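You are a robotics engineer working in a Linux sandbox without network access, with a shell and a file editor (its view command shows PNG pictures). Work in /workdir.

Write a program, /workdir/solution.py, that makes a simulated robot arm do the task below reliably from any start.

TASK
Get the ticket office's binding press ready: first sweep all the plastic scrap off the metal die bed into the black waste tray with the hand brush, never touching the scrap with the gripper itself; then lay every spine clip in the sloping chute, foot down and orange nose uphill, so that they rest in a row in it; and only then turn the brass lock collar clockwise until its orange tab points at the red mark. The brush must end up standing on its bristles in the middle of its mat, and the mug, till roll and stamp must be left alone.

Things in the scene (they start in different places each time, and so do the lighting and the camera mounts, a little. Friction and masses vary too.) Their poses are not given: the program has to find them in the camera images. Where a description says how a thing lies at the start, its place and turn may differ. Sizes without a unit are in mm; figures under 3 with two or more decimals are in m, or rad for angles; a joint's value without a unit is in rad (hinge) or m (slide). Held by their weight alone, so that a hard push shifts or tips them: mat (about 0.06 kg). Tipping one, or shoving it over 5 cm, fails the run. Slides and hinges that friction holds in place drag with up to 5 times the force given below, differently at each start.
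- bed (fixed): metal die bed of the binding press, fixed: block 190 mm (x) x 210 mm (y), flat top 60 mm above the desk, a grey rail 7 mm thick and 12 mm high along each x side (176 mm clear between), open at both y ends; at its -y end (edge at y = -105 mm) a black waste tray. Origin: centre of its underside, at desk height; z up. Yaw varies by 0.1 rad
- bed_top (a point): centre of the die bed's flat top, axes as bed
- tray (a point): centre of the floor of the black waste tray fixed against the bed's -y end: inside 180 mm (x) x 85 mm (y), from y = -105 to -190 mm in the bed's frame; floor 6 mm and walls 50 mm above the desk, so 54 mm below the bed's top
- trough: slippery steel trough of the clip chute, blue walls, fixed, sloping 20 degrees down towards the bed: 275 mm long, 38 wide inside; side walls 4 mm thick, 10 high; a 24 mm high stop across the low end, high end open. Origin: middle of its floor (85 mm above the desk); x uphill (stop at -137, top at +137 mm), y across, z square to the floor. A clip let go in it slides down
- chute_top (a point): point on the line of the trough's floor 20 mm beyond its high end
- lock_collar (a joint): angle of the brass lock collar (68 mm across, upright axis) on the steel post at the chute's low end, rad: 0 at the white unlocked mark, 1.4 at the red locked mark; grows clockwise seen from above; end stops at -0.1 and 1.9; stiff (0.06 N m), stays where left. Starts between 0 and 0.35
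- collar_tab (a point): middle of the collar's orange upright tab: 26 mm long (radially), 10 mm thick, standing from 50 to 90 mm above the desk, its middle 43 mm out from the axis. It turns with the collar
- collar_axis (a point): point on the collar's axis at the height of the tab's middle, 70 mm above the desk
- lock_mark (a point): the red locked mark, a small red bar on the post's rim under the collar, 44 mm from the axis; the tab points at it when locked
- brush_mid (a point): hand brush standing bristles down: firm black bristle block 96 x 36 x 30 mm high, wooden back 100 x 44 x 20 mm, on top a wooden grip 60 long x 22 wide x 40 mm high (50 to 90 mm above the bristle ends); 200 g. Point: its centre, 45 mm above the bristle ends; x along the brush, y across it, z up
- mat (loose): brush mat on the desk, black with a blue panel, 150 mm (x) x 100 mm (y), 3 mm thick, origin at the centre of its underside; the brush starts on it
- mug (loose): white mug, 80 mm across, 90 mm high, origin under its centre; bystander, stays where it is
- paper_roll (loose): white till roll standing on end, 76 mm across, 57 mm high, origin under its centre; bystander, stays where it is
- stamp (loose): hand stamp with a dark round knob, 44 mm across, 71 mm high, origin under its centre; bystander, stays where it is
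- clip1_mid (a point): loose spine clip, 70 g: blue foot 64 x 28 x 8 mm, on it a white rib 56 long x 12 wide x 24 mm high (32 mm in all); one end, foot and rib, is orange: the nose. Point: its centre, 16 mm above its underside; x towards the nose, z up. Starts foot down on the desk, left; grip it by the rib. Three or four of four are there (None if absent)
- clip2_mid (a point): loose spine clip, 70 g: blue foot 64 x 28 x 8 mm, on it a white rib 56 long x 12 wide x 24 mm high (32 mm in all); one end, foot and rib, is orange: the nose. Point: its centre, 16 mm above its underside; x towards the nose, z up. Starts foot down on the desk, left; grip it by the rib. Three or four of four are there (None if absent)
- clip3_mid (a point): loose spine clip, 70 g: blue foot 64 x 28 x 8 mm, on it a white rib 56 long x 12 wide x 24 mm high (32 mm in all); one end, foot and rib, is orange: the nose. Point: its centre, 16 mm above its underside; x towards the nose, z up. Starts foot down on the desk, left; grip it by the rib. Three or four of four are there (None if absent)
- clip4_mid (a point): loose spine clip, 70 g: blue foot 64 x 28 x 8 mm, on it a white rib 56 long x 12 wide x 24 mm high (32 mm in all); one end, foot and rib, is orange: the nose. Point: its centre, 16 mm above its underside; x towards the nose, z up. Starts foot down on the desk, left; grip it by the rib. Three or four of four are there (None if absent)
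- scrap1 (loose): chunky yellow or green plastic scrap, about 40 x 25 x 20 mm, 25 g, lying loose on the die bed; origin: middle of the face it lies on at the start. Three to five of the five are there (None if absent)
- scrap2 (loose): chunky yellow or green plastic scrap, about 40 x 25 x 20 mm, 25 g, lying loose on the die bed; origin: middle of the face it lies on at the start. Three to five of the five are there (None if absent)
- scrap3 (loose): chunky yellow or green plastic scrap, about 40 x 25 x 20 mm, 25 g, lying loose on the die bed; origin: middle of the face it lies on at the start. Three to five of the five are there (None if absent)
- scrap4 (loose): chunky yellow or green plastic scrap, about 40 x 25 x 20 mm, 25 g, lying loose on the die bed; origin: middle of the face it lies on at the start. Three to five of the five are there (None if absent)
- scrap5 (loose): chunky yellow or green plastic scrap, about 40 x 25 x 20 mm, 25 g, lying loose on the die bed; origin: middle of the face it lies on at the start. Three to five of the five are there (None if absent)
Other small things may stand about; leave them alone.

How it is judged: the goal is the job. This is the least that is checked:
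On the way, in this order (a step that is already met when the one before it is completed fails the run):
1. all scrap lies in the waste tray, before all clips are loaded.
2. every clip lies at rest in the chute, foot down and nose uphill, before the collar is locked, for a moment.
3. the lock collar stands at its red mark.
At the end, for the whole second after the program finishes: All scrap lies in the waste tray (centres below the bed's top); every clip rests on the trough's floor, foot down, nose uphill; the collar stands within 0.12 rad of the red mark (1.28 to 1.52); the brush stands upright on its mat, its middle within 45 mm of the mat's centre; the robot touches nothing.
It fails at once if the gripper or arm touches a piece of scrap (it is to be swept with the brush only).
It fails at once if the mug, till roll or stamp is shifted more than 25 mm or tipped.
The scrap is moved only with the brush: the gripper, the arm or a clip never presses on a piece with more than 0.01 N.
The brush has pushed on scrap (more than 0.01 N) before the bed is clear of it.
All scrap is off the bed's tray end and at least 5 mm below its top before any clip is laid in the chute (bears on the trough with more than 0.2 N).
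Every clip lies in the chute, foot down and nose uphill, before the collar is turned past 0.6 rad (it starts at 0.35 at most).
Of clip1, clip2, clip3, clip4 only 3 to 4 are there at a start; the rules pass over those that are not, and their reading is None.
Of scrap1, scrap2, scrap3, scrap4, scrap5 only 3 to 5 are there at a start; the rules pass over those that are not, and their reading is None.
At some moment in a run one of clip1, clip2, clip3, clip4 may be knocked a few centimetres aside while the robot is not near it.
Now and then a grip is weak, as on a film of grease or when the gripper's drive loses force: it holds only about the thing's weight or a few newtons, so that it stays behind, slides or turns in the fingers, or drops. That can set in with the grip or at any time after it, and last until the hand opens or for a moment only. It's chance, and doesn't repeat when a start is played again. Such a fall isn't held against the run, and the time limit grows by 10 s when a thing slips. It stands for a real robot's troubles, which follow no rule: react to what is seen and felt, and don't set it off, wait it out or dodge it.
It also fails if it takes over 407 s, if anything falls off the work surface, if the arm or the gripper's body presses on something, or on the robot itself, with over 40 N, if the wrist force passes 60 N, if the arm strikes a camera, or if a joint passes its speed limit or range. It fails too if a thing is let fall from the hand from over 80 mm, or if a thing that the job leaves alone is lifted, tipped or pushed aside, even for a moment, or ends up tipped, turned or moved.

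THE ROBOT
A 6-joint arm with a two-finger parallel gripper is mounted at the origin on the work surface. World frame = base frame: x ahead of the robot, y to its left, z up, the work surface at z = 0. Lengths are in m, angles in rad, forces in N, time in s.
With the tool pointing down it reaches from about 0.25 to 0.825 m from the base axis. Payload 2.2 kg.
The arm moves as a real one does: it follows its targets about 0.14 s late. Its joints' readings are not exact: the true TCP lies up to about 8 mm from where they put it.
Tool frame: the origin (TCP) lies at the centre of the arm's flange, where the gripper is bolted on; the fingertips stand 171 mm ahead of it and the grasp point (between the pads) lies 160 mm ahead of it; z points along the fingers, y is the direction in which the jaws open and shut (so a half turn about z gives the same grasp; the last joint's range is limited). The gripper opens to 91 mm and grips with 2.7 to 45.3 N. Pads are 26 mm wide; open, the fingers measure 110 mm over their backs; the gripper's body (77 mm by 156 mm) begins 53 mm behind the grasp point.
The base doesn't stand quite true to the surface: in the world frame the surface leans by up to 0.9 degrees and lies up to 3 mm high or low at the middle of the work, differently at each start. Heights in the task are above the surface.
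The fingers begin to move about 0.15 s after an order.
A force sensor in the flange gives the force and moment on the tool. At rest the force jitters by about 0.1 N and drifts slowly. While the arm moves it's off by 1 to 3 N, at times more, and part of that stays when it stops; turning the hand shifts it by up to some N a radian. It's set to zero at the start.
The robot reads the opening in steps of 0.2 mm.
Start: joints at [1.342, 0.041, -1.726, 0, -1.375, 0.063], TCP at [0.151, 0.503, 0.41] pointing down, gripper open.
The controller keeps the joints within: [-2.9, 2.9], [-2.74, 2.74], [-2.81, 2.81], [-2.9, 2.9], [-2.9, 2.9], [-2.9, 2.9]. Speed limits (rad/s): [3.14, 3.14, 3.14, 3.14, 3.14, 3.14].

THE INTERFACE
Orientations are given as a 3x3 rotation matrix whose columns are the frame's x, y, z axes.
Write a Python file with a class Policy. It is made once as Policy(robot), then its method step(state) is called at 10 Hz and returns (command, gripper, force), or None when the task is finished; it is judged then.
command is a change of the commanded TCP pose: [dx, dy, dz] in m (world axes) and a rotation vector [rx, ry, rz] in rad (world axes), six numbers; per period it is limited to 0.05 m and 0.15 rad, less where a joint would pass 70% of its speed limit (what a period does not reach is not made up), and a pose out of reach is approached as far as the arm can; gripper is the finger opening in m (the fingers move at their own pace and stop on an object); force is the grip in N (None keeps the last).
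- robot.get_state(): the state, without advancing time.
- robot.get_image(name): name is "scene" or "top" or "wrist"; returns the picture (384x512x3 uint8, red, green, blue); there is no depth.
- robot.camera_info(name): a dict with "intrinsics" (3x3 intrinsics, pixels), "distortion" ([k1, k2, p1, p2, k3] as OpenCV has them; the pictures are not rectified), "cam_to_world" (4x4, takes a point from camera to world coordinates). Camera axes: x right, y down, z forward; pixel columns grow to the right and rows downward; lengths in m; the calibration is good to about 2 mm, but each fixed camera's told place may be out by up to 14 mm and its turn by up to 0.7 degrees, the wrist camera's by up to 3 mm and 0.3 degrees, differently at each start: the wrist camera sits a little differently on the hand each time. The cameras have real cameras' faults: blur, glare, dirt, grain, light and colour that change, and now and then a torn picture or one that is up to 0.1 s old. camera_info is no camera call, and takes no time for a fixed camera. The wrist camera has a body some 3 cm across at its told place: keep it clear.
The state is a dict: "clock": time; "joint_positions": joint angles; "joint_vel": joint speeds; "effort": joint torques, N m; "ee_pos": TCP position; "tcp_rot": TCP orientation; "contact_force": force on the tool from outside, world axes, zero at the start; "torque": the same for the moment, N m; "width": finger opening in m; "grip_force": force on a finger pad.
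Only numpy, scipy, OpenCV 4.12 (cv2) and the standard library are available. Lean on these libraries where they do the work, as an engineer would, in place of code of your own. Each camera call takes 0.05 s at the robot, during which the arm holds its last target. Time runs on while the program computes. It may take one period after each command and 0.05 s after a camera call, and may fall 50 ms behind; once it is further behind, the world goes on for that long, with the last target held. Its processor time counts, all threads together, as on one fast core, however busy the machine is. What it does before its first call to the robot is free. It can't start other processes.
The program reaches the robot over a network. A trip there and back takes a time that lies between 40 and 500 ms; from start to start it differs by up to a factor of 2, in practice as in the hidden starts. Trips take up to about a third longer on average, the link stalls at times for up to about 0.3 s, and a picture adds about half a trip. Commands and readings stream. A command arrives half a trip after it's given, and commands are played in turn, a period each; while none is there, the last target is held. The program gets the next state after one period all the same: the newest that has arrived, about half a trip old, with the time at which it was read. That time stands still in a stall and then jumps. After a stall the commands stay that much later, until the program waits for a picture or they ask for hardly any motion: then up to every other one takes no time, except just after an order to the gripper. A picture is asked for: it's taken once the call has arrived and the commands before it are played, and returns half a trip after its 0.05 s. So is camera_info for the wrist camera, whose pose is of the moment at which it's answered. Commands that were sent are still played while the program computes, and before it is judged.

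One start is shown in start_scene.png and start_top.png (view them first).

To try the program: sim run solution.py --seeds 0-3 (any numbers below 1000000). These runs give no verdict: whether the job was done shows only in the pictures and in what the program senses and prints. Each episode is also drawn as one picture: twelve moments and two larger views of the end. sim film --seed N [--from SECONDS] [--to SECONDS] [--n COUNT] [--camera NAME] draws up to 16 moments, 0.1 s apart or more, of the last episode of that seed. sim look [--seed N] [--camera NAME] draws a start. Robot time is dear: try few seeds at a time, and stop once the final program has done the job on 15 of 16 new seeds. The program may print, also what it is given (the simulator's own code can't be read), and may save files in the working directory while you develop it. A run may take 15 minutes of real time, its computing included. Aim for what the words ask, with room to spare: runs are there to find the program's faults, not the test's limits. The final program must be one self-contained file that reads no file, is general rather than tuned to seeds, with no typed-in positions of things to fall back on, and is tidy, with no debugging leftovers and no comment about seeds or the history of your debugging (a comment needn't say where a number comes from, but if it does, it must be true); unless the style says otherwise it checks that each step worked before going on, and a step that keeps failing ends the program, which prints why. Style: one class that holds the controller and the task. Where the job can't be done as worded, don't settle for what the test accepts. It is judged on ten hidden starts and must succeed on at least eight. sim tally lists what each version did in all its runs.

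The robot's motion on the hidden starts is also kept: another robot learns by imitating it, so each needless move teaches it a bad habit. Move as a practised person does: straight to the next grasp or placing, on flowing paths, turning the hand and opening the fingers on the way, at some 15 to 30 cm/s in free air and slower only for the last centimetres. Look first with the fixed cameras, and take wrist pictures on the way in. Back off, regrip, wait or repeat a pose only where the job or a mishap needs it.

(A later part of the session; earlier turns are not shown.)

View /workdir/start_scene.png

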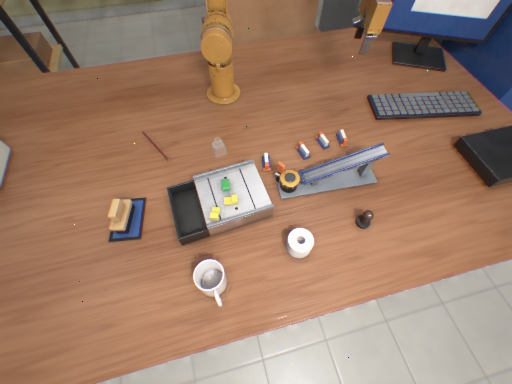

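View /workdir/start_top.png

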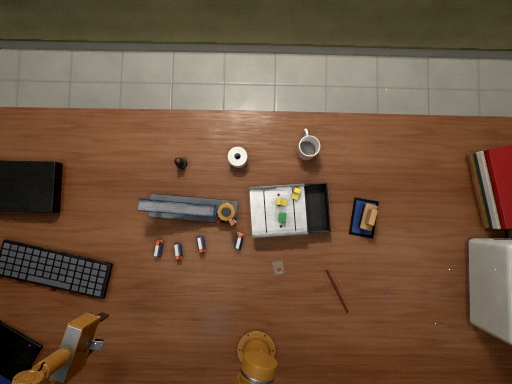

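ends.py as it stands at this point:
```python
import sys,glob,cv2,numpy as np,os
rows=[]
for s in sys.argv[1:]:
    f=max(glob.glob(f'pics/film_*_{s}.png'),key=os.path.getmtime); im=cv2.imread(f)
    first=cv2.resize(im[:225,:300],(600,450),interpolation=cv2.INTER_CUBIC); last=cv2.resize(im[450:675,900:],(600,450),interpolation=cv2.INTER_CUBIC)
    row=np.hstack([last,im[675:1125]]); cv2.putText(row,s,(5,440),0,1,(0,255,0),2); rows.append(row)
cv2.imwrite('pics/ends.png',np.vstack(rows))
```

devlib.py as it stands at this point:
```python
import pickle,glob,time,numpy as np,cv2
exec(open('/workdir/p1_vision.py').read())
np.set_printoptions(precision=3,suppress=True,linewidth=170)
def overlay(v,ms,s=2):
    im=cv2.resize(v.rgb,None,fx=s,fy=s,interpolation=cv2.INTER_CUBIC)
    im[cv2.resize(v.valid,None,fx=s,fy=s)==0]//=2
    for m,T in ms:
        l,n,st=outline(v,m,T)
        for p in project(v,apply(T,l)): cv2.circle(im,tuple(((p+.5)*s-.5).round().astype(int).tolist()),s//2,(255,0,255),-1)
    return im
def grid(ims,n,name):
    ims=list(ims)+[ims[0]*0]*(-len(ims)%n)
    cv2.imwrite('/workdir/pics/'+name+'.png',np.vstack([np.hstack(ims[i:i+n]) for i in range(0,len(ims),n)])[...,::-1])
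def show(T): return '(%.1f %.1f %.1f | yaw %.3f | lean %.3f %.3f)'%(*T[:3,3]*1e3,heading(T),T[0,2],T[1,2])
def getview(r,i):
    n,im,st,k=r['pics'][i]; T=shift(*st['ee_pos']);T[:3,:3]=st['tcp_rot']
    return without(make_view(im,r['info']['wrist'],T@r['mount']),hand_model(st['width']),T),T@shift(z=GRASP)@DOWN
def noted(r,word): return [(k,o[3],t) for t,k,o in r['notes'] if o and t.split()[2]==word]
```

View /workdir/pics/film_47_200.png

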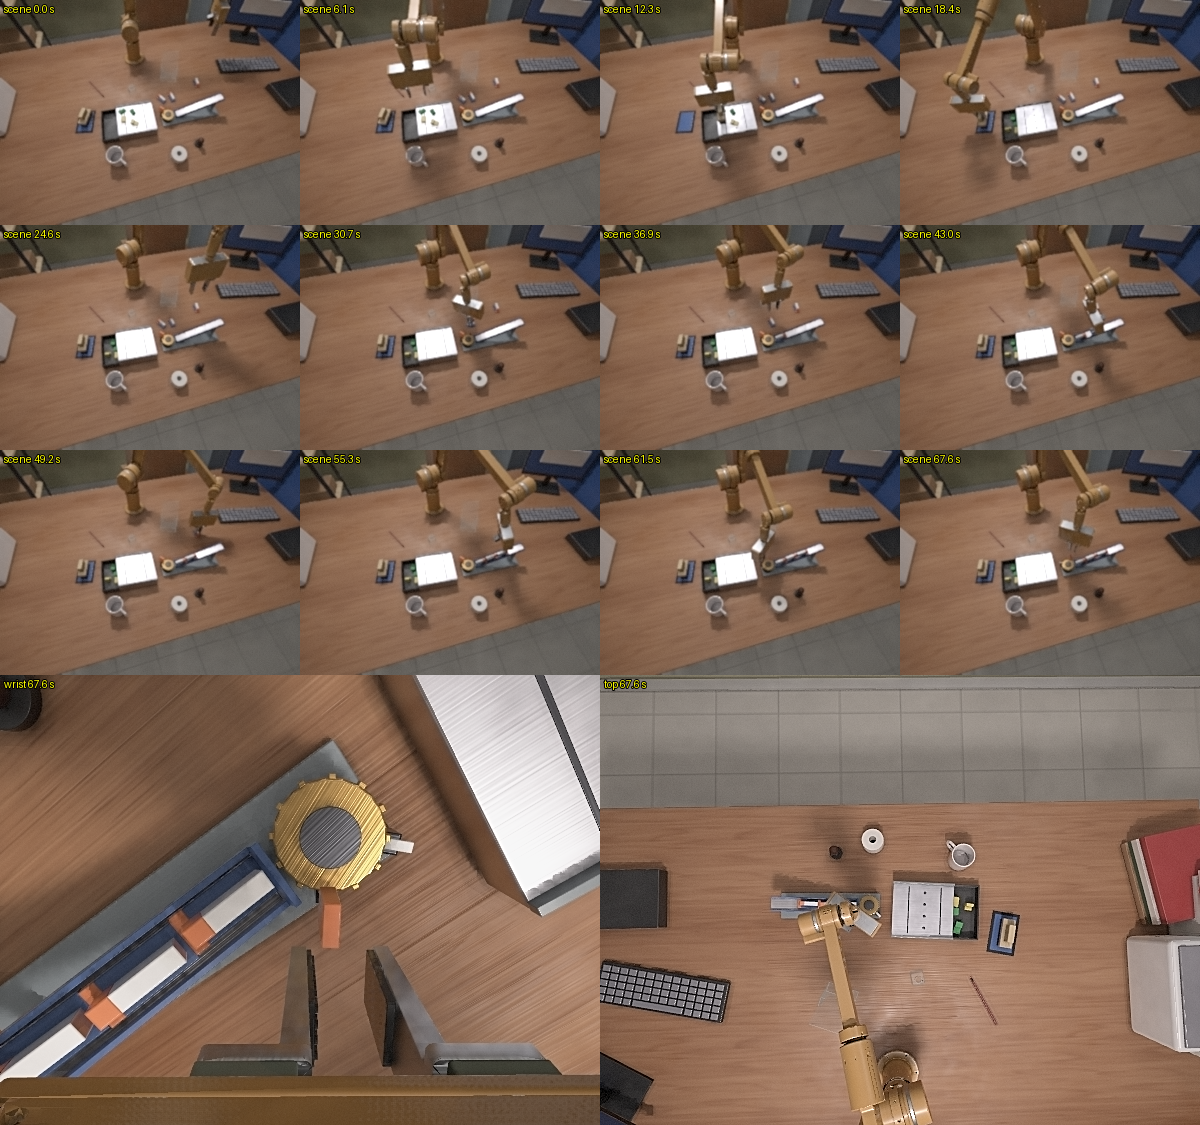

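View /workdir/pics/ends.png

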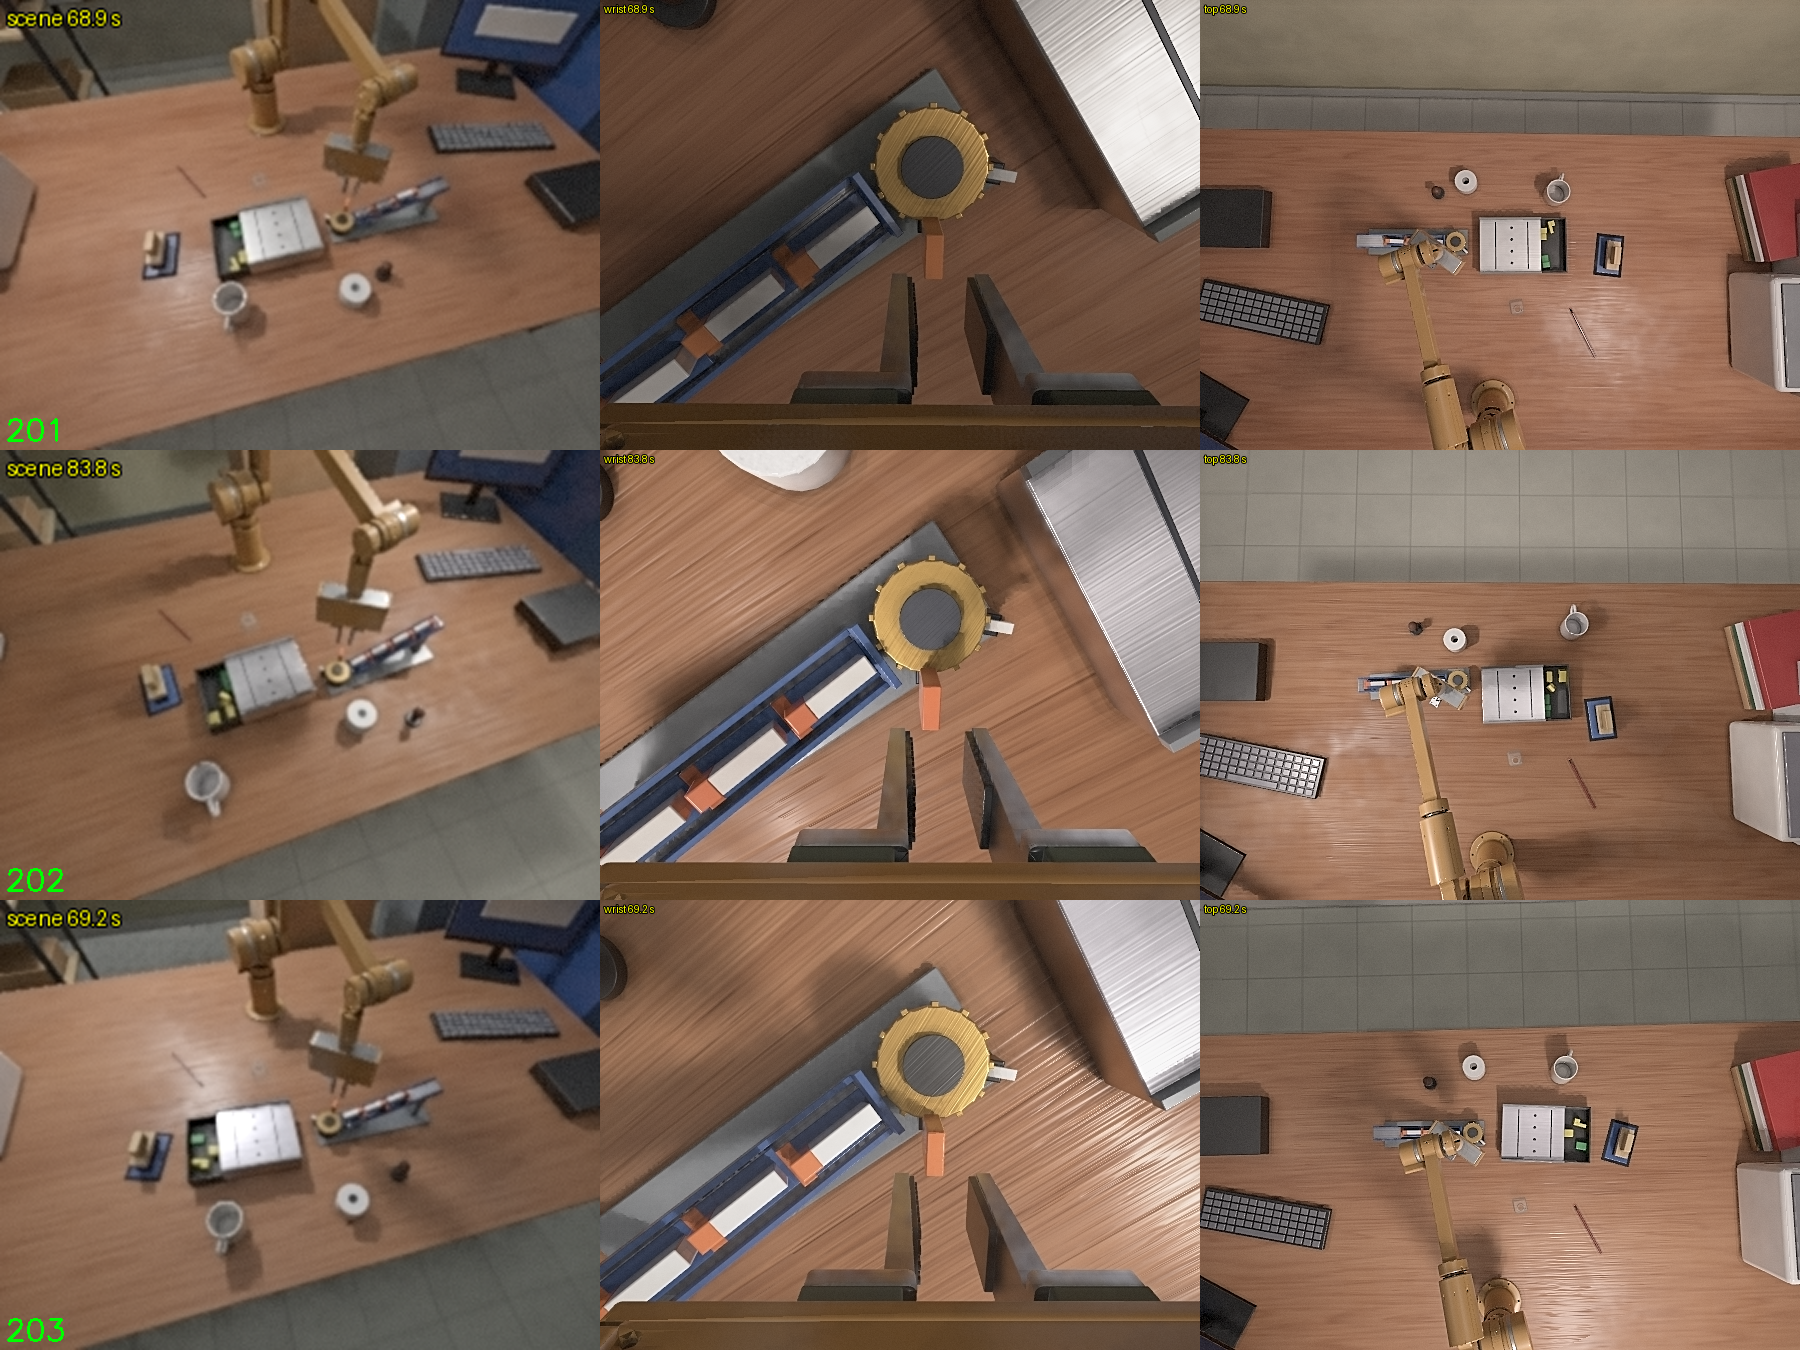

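```bash
cd /workdir; sim run solution.py --seeds 204-207 | grep -v drawn; python3 ends.py 204 205 206 207
```

View /workdir/pics/ends.png

```text
seed 204: ran (80.53 s, 1.88 s of it while the program computed)
  peaks (forces smoothed over 0.04 s; joint_speed as a share of its limit): {'wrist_N': 21.34, 'joint_speed': 0.53}
  printed:
    21.7 s: the bed is clear and the brush is back on its mat
    69.8 s: 4 clips lie in the chute
    79.0 s: the collar's tab is 0.01 rad from the red mark
seed 205: ran (80.82 s, 1.68 s of it while the program computed)
  peaks (forces smoothed over 0.04 s; joint_speed as a share of its limit): {'wrist_N': 21.29, 'joint_speed': 0.47}
  printed:
    22.2 s: the bed is clear and the brush is back on its mat
    70.1 s: 4 clips lie in the chute
    79.3 s: the collar's tab is 0.01 rad from the red mark
seed 206: ran (66.16 s, 1.18 s of it while the program computed)
  peaks (forces smoothed over 0.04 s; joint_speed as a share of its limit): {'wrist_N': 18.83, 'joint_speed': 0.53}
  printed:
    20.4 s: the bed is clear and the brush is back on its mat
    56.2 s: 3 clips lie in the chute
    64.6 s: the collar's tab is 0.02 rad from the red mark
seed 207: ran (91.24 s, 1.93 s of it while the program computed)
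  peaks (forces smoothed over 0.04 s; joint_speed as a share of its limit): {'wrist_N': 19.37, 'joint_speed': 0.54}
  printed:
    12.3 s: the grip went weak; trying again
    28.3 s: the bed is clear and the brush is back on its mat
    80.1 s: 4 clips lie in the chute
    89.6 s: the collar's tab is 0.01 rad from the red mark
4 run
```

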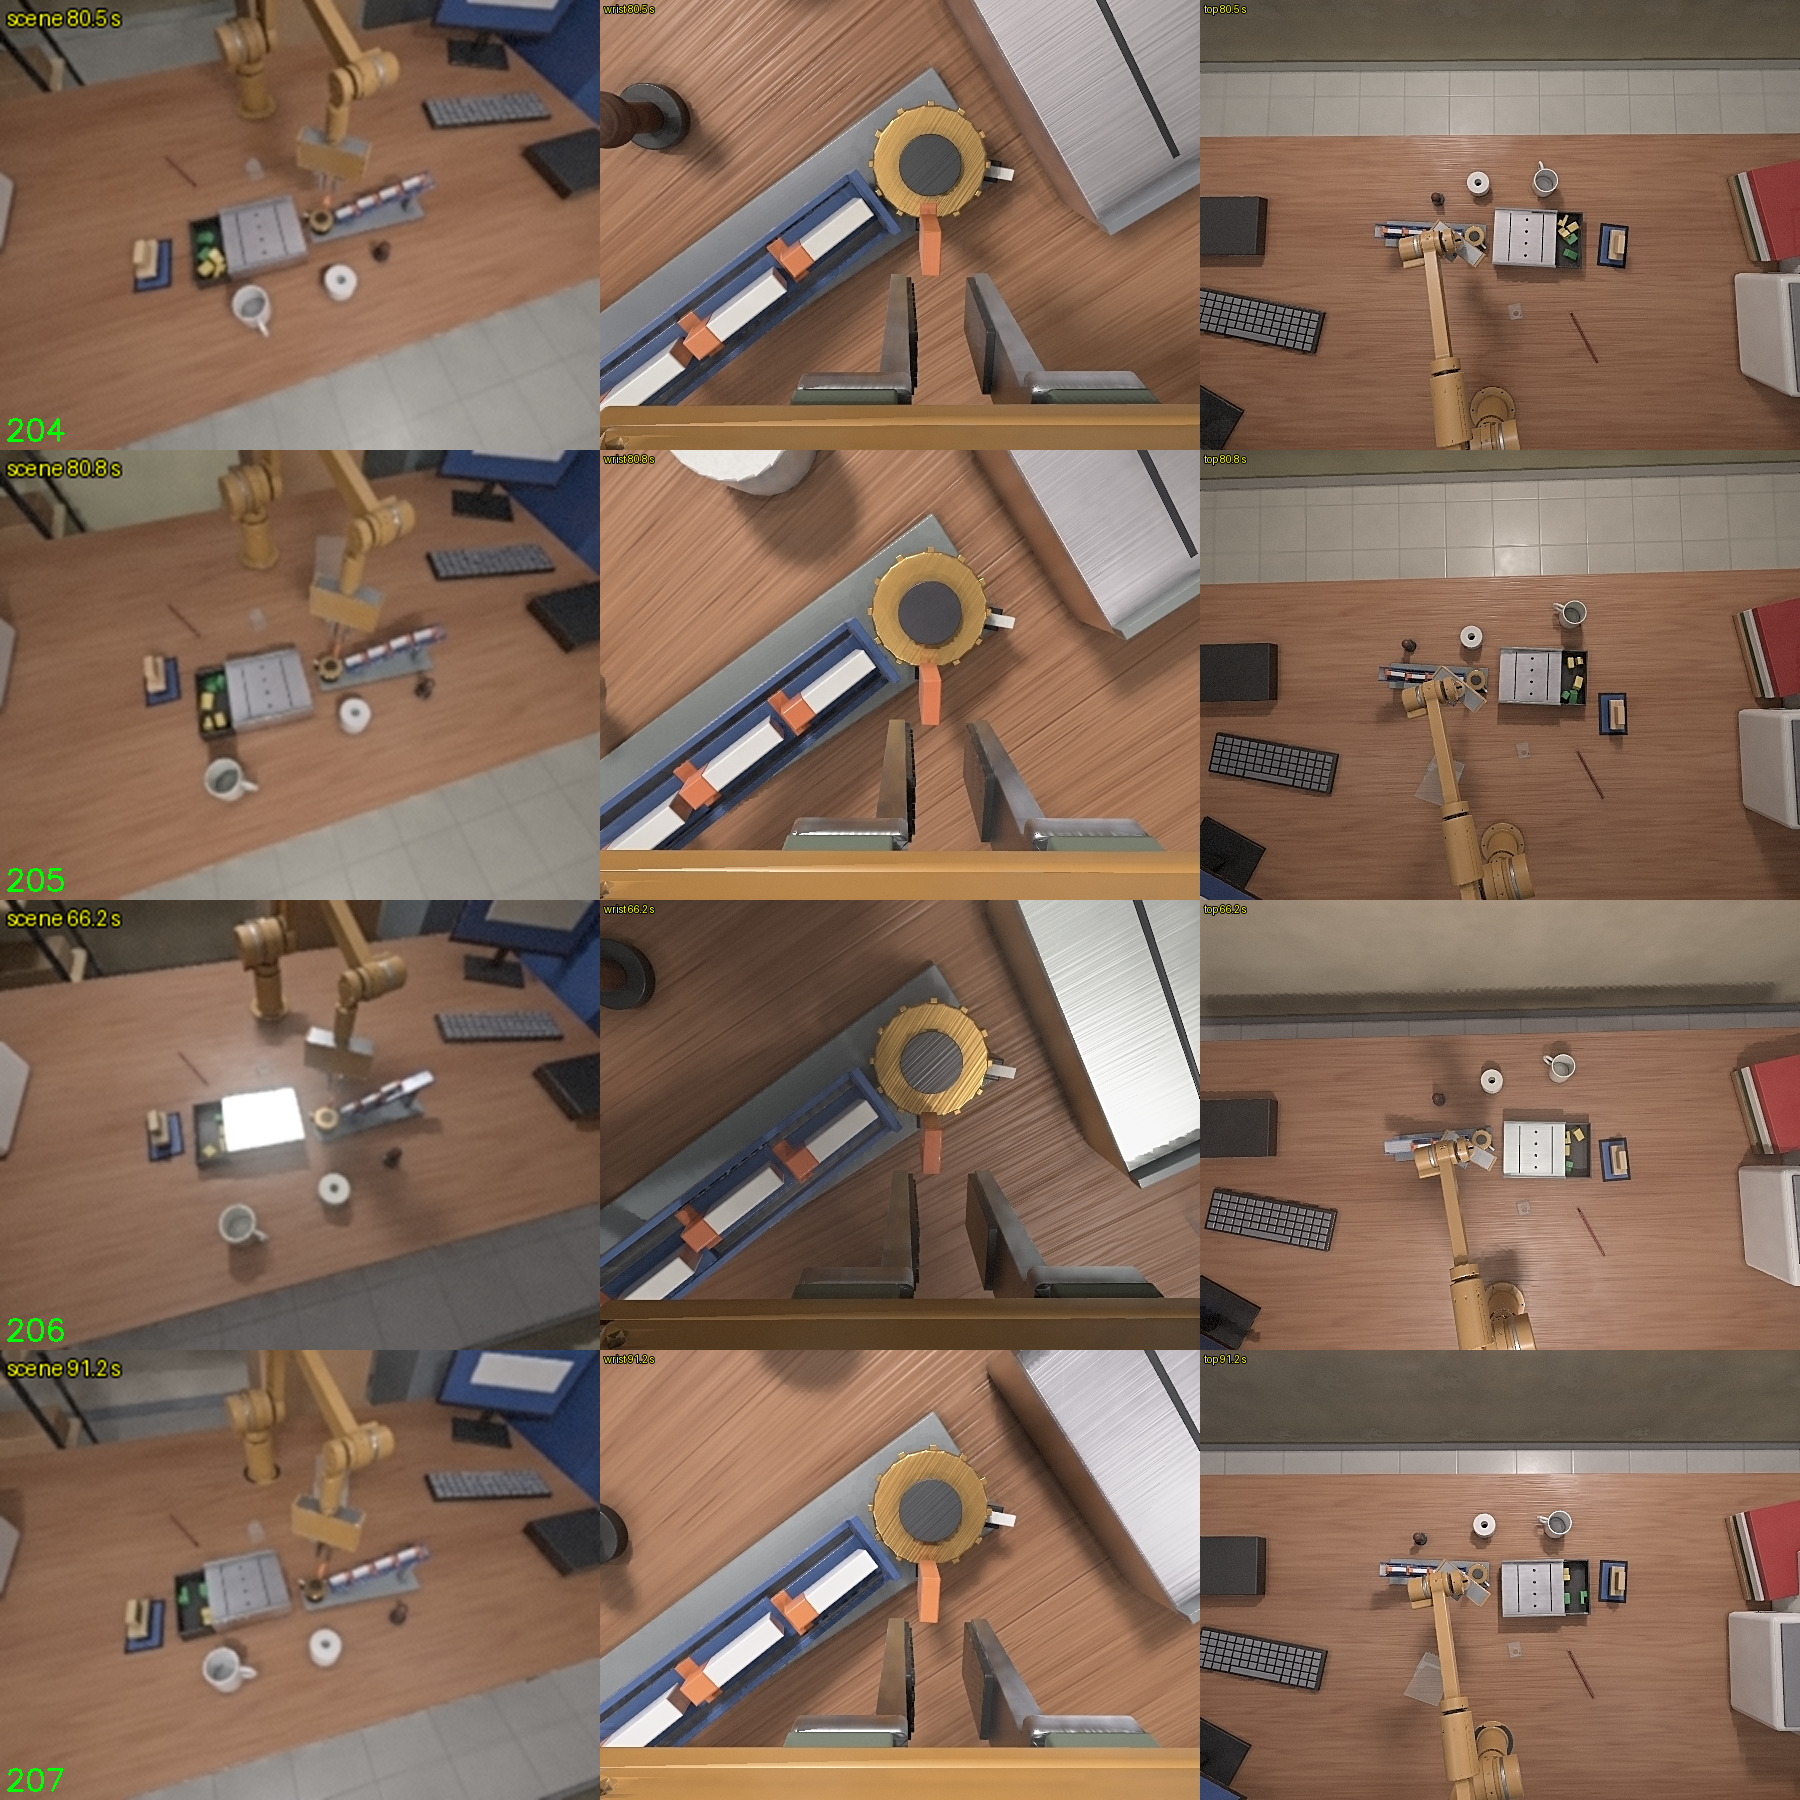

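```bash
cd /workdir; sim film --seed 204 --from 12 --to 22 --n 12 --camera wrist
```

```text
picture: /workdir/pics/part_3_204.png
```

View /workdir/pics/part_3_204.png

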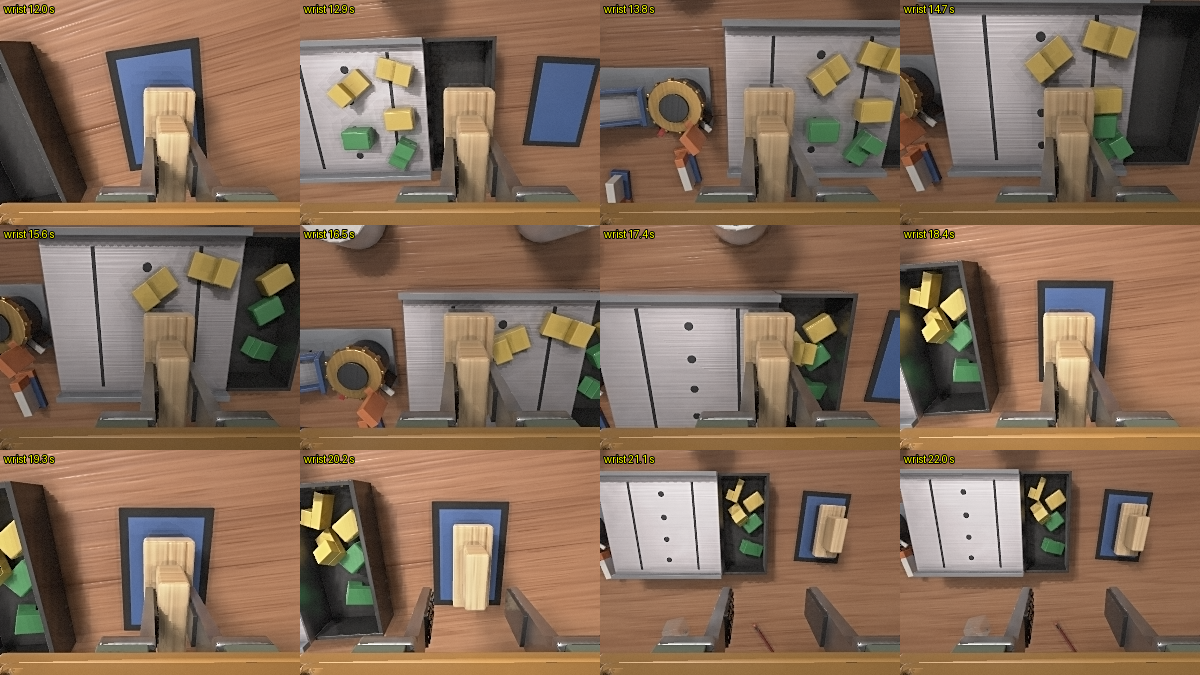

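```bash
cd /workdir; sim run solution.py --seeds 208-211 | grep -v drawn; python3 ends.py 208 209 210 211
```

View /workdir/pics/ends.png

```text
seed 208: ran (97.25 s, 1.67 s of it while the program computed)
  peaks (forces smoothed over 0.04 s; joint_speed as a share of its limit): {'wrist_N': 19.23, 'joint_speed': 0.51}
  printed:
    23.8 s: the bed is clear and the brush is back on its mat
    44.0 s: the grip went weak; trying again
    49.8 s: the grip went weak; trying again
    86.1 s: 4 clips lie in the chute
    95.6 s: the collar's tab is 0.05 rad from the red mark
seed 209: ran (68.86 s, 1.27 s of it while the program computed)
  peaks (forces smoothed over 0.04 s; joint_speed as a share of its limit): {'wrist_N': 19.89, 'joint_speed': 0.49}
  printed:
    21.3 s: the bed is clear and the brush is back on its mat
    58.5 s: 3 clips lie in the chute
    67.3 s: the collar's tab is 0.02 rad from the red mark
seed 210: ran (89.53 s, 1.65 s of it while the program computed)
  peaks (forces smoothed over 0.04 s; joint_speed as a share of its limit): {'wrist_N': 18.78, 'joint_speed': 0.56}
  printed:
    23.9 s: the bed is clear and the brush is back on its mat
    53.8 s: the grip went weak; trying again
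    78.1 s: 4 clips lie in the chute
    87.9 s: the collar's tab is 0.01 rad from the red mark
seed 211: ran (72.72 s, 1.19 s of it while the program computed)
  peaks (forces smoothed over 0.04 s; joint_speed as a share of its limit): {'wrist_N': 22.87, 'joint_speed': 0.5}
  printed:
    22.9 s: the bed is clear and the brush is back on its mat
    61.9 s: 3 clips lie in the chute
    71.1 s: the collar's tab is 0.02 rad from the red mark
4 run
```

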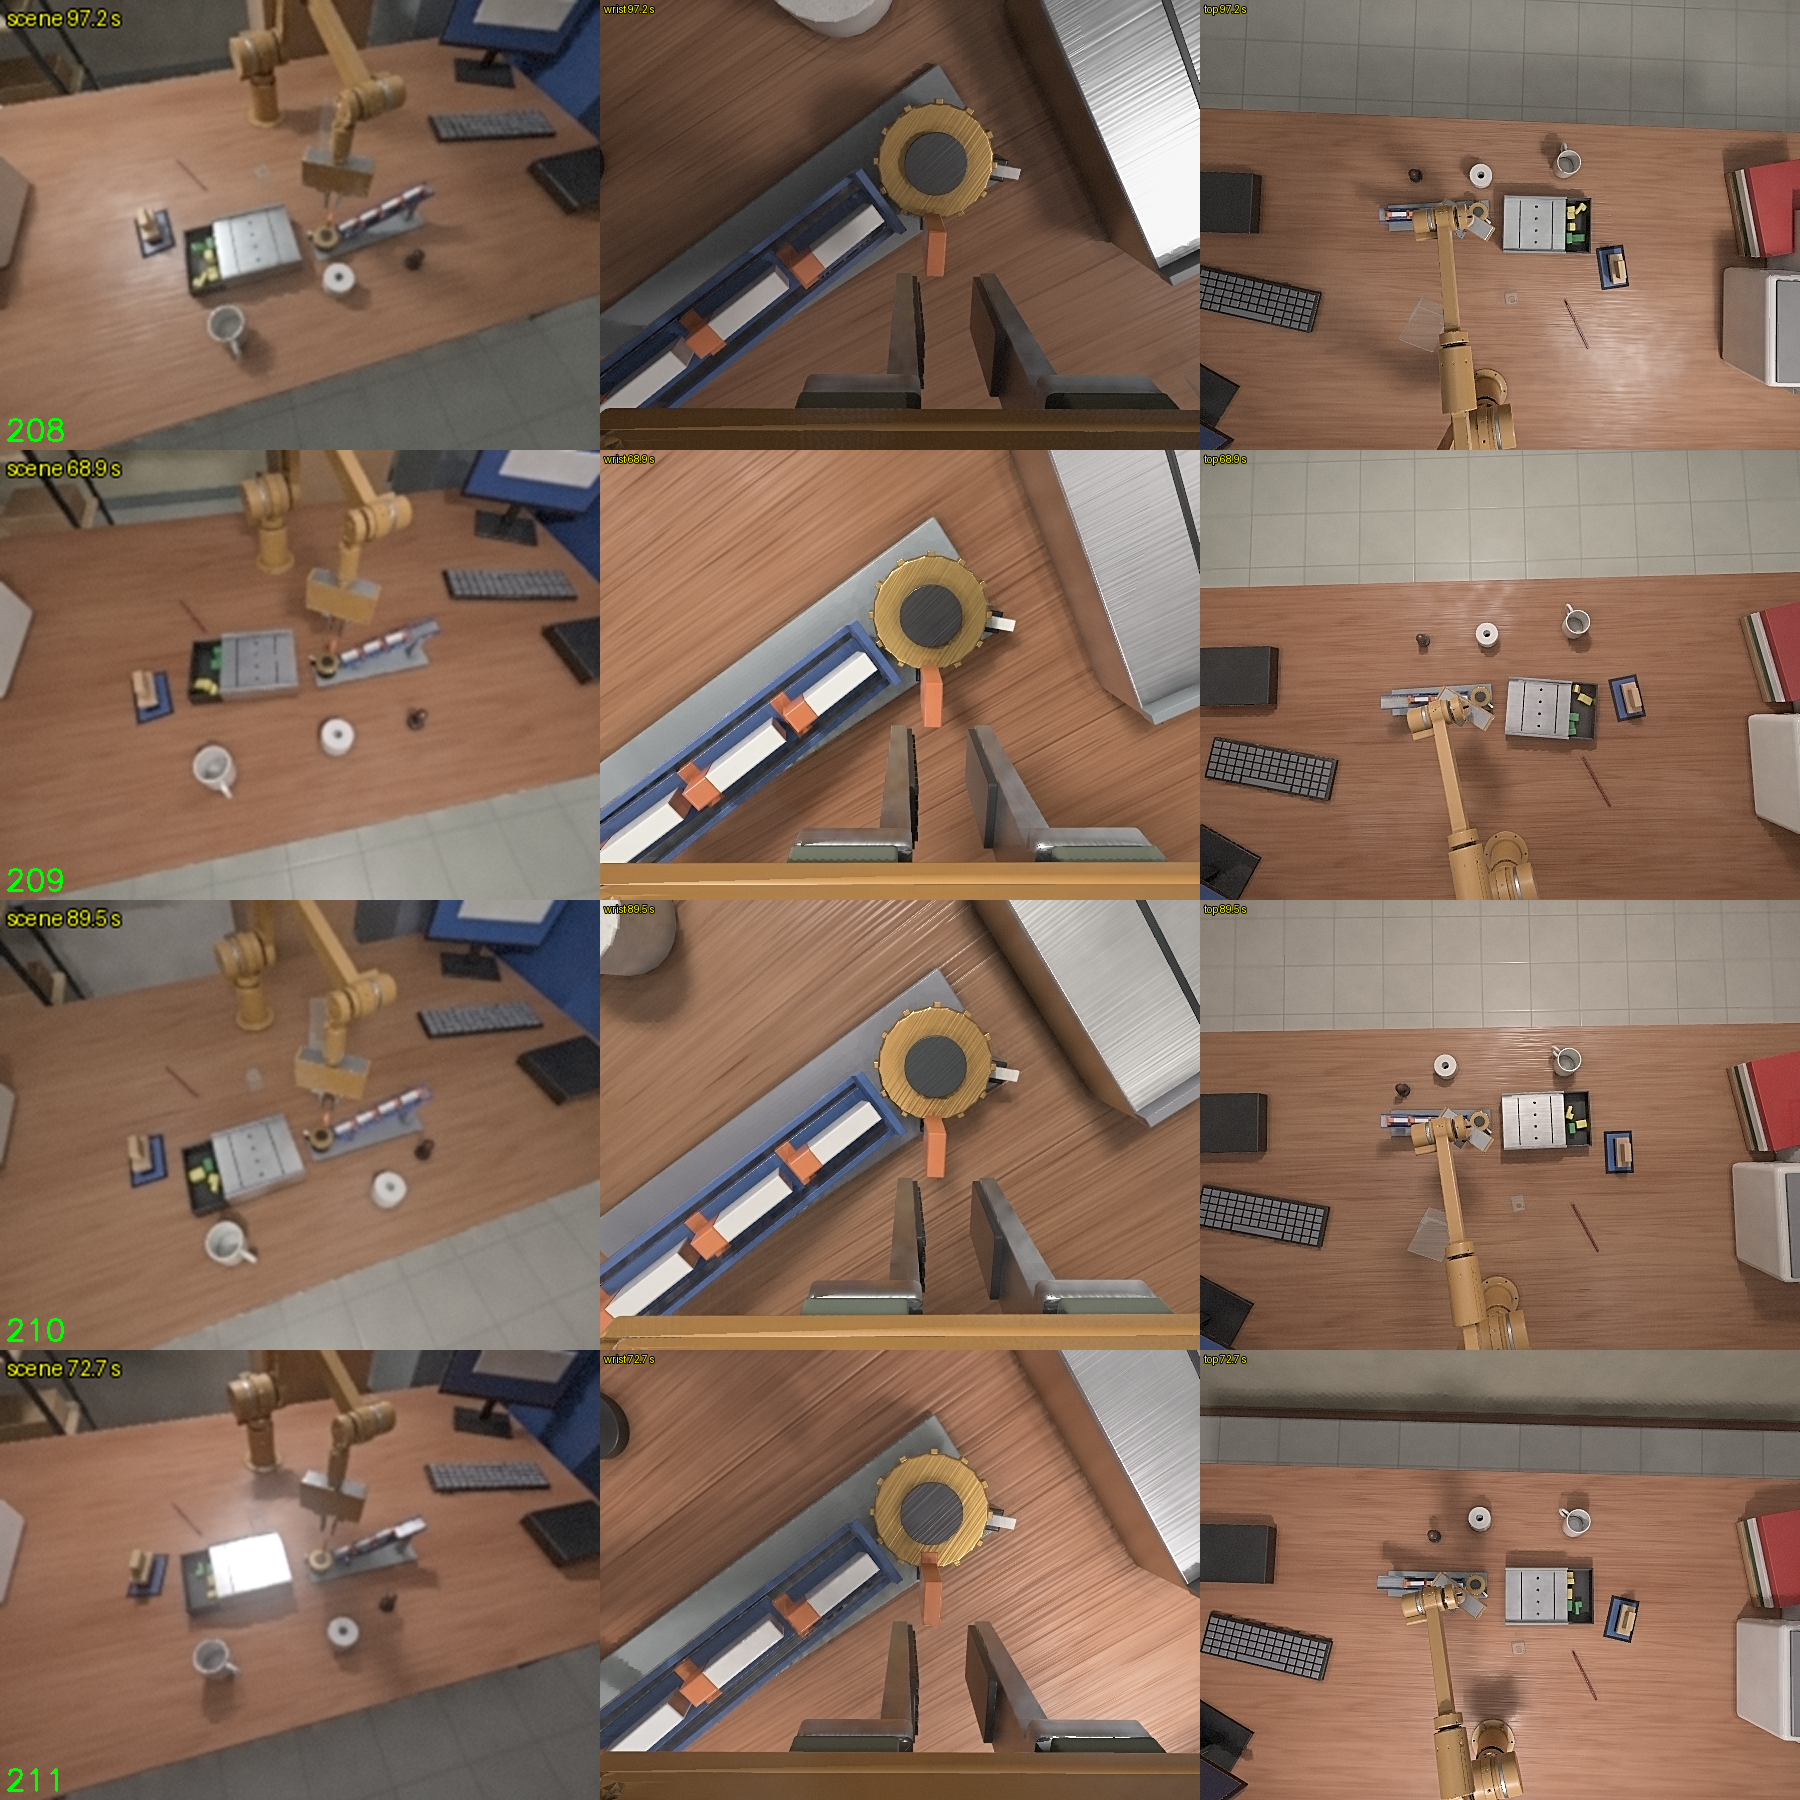

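```bash
cd /workdir; sim run solution.py --seeds 212-215 | grep -v drawn; python3 ends.py 212 213 214 215
```

View /workdir/pics/ends.png

```text
seed 212: ran (78.73 s, 1.27 s of it while the program computed)
  peaks (forces smoothed over 0.04 s; joint_speed as a share of its limit): {'wrist_N': 22.37, 'joint_speed': 0.47}
  printed:
    21.4 s: the bed is clear and the brush is back on its mat
    68.3 s: 4 clips lie in the chute
    77.2 s: the collar's tab is 0.04 rad from the red mark
seed 213: ran (78.43 s, 1.39 s of it while the program computed)
  peaks (forces smoothed over 0.04 s; joint_speed as a share of its limit): {'wrist_N': 19.31, 'joint_speed': 0.5}
  printed:
    21.2 s: the bed is clear and the brush is back on its mat
    67.9 s: 4 clips lie in the chute
    76.9 s: the collar's tab is 0.01 rad from the red mark
seed 214: stopped at 82.25 s: the force at the wrist passed 60 N (82.25 s, 2.61 s of it while the program computed)
  peaks (forces smoothed over 0.04 s; joint_speed as a share of its limit): {'wrist_N': 60.64, 'joint_speed': 0.53}
  printed:
    21.4 s: the bed is clear and the brush is back on its mat
    30.5 s: the grip went weak; trying again
seed 215: ran (83.46 s, 1.5 s of it while the program computed)
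  peaks (forces smoothed over 0.04 s; joint_speed as a share of its limit): {'wrist_N': 20.31, 'joint_speed': 0.51}
  printed:
    21.1 s: the bed is clear and the brush is back on its mat
    59.9 s: the grip went weak; trying again
    73.3 s: 4 clips lie in the chute
    81.9 s: the collar's tab is 0.00 rad from the red mark
4 run
```

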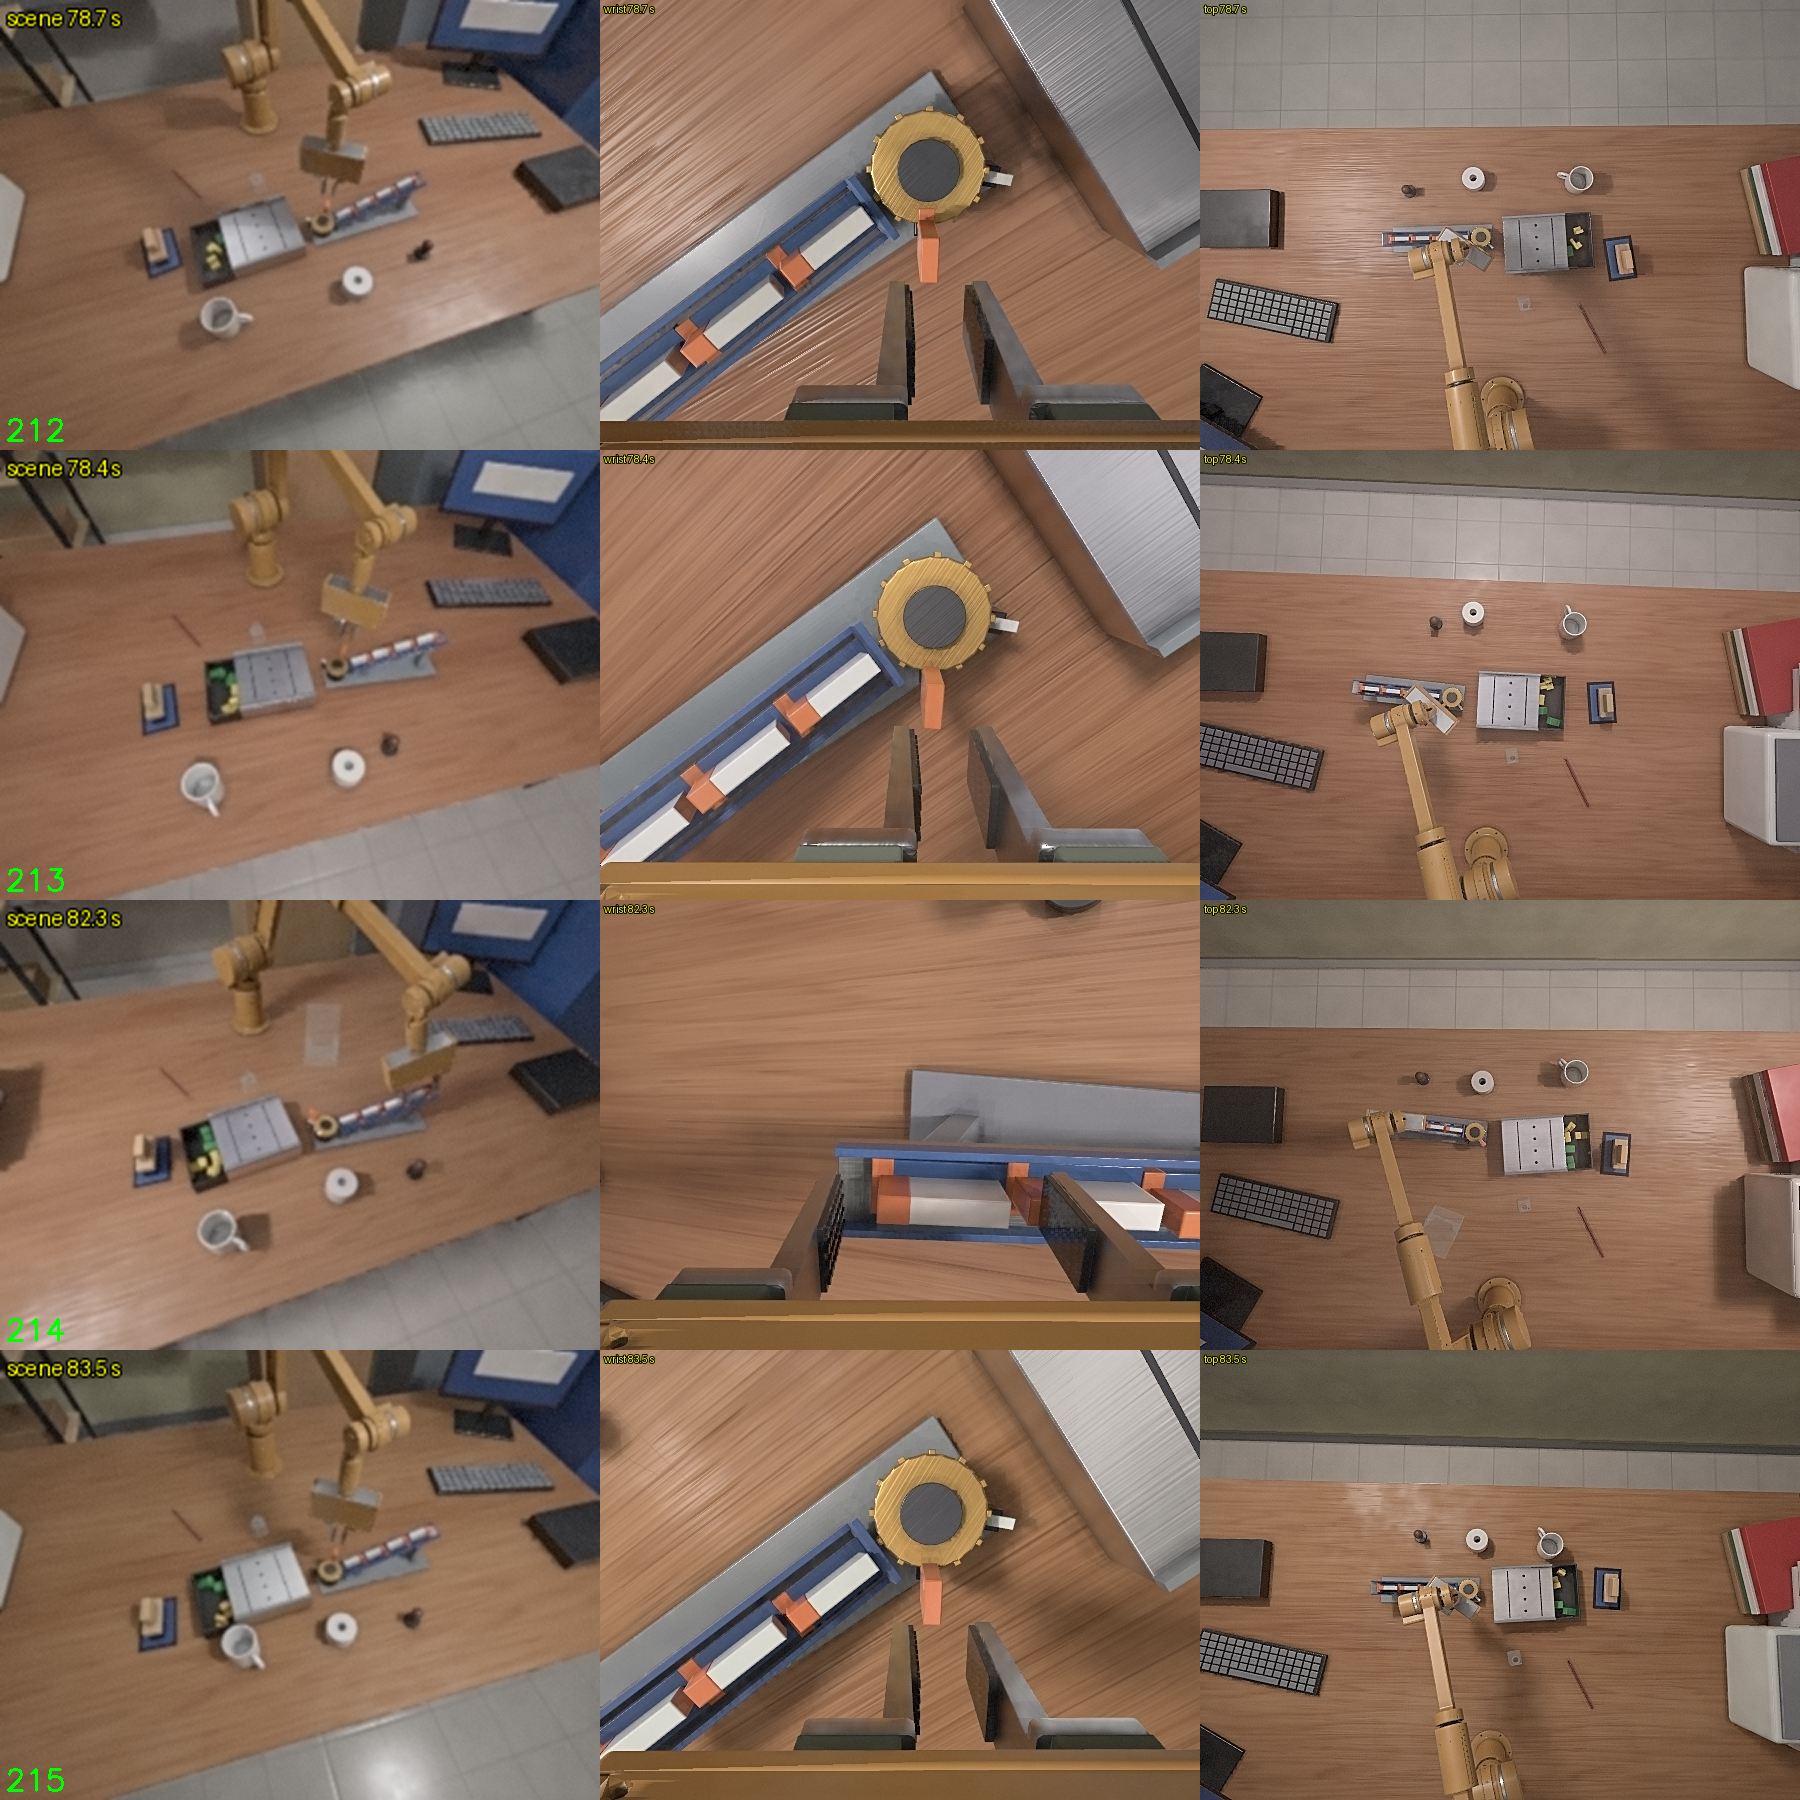

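```bash
cd /workdir; cp solution.py solution_v1.py; sim film --seed 214 --from 68 --to 82.2 --n 16 --camera wrist; sim tally | tail -8
```

```bash
cd /workdir; cat > t24.py <<'E'
from devlib import *
for f in sorted(glob.glob('data/all_*.pkl')):
    try: r=pickle.load(open(f,'rb')); r['mount']
    except Exception: continue
    rows={k:int(t.split()[3]) for t,k,o in r['notes'] if t.split()[2]=='row'}
    last=None
    for k,chute,t in noted(r,'chute'):
        if rows.get(k,0)<3: continue
        view,_=getview(r,k); out=[]
        for index in range(4):
            place = chute @ slot(index)
            score, clip = best_of(match_clip(view, LOADED_CLIP, place @ shift(y=y), (0.003, 0.003, 0.002, 0.01, 0.03, 0.05)) for y in (-4 * MM, 0, 4 * MM))
            o=relative(place,clip); out.append('%.2f l%.2f x%.1f z%.1f'%(score,lean(o),o[0,3]*1e3,o[2,3]*1e3))
        print(f[9:-4],k,rows[k],' | '.join(out))
E
python3 t24.py
```

```text
picture: /workdir/pics/part_4_214.png
version 7, dev.py: 2 runs, on seeds 5-6; peak wrist force 22 N, highest fall 20 mm, largest shift of a thing to be left alone 0 mm
version 8, dev.py: 6 runs, on seeds 7-10,12-13; peak wrist force 3 N, highest fall 59 mm, largest shift of a thing to be left alone 0 mm
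version 9, dev.py: 3 runs, on seeds 7-8,10; peak wrist force 3 N, highest fall 54 mm, largest shift of a thing to be left alone 0 mm
version 10, dev.py: 1 runs, on seeds 100; peak wrist force 20 N, highest fall 22 mm, largest shift of a thing to be left alone 0 mm
version 11, dev.py: 2 runs, on seeds 11,14; peak wrist force 10 N, highest fall 81 mm, largest shift of a thing to be left alone 0 mm
version 12, dev.py: 1 runs, on seeds 14; peak wrist force 25 N, highest fall 8 mm, largest shift of a thing to be left alone 0 mm
version 13, dev.py: 1 runs, on seeds 14; peak wrist force 42 N, highest fall 13 mm, largest shift of a thing to be left alone 0 mm
version 14, solution.py as it stands: 16 runs, on seeds 200-215; peak wrist force 61 N, highest fall 24 mm, largest shift of a thing to be left alone 0 mm
```

```text
Traceback (most recent call last):
  File "/workdir/t24.py", line 5, in <module>
    rows={k:int(t.split()[3]) for t,k,o in r['notes'] if t.split()[2]=='row'}
            ~~~^^^^^^^^^^^^^^
ValueError: invalid literal for int() with base 10: '0.000'
```

View /workdir/pics/part_4_214.png

```bash
cd /workdir; sed -i "s/rows={k:int(t.split()\[3\]) for t,k,o in r\['notes'\] if t.split()\[2\]=='row'}/rows={k:int(t.split()[3]) for t,k,o in r['notes'] if t.split()[2]=='row' and t.split()[3].isdigit()}/; s/if rows.get(k,0)<3: continue/if rows.get(k,0)<3 and k!=noted(r,'chute')[-3:][0][0]: continue/" t24.py; python3 t24.py
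```

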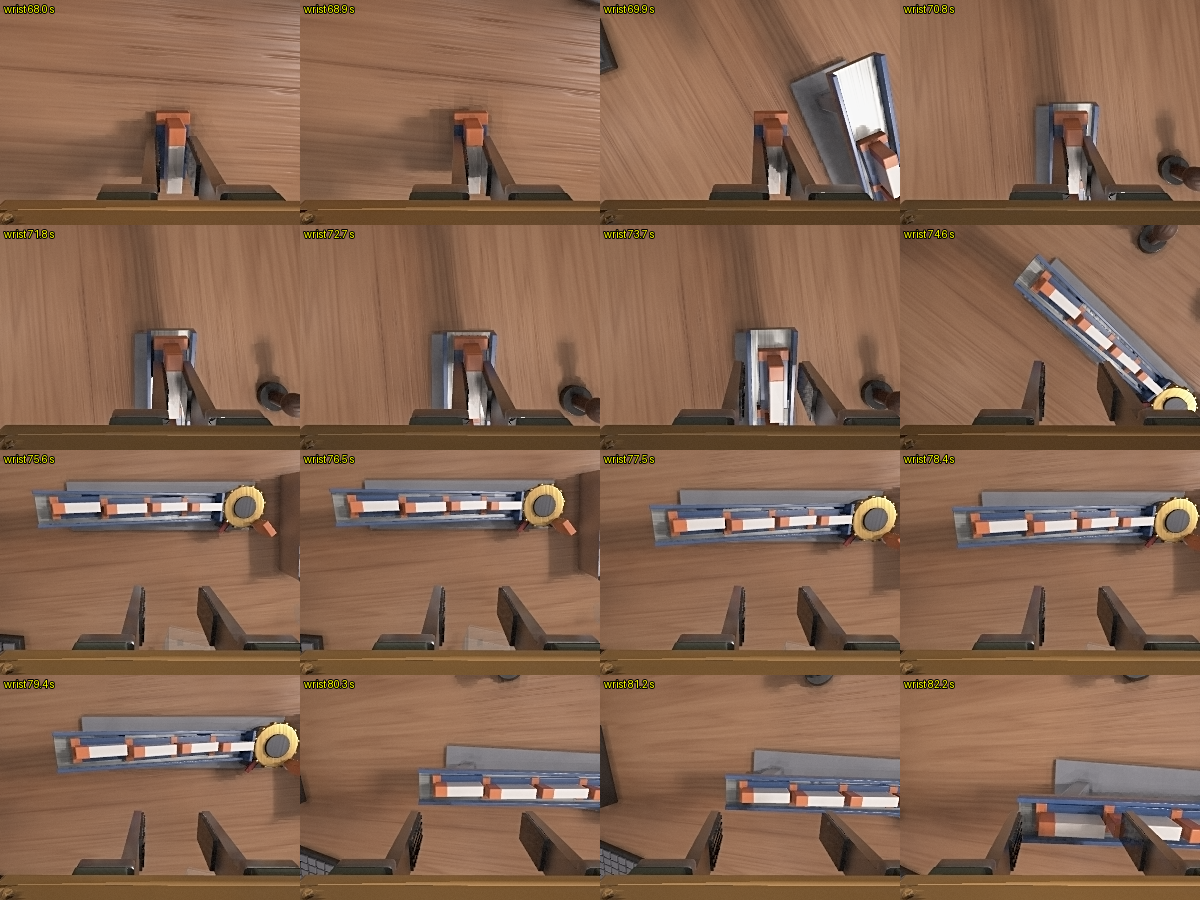

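```text
Traceback (most recent call last):
  File "/workdir/t24.py", line 14, in <module>
    print(f[9:-4],k,rows[k],' | '.join(out))
                    ~~~~^^^
KeyError: 14
```

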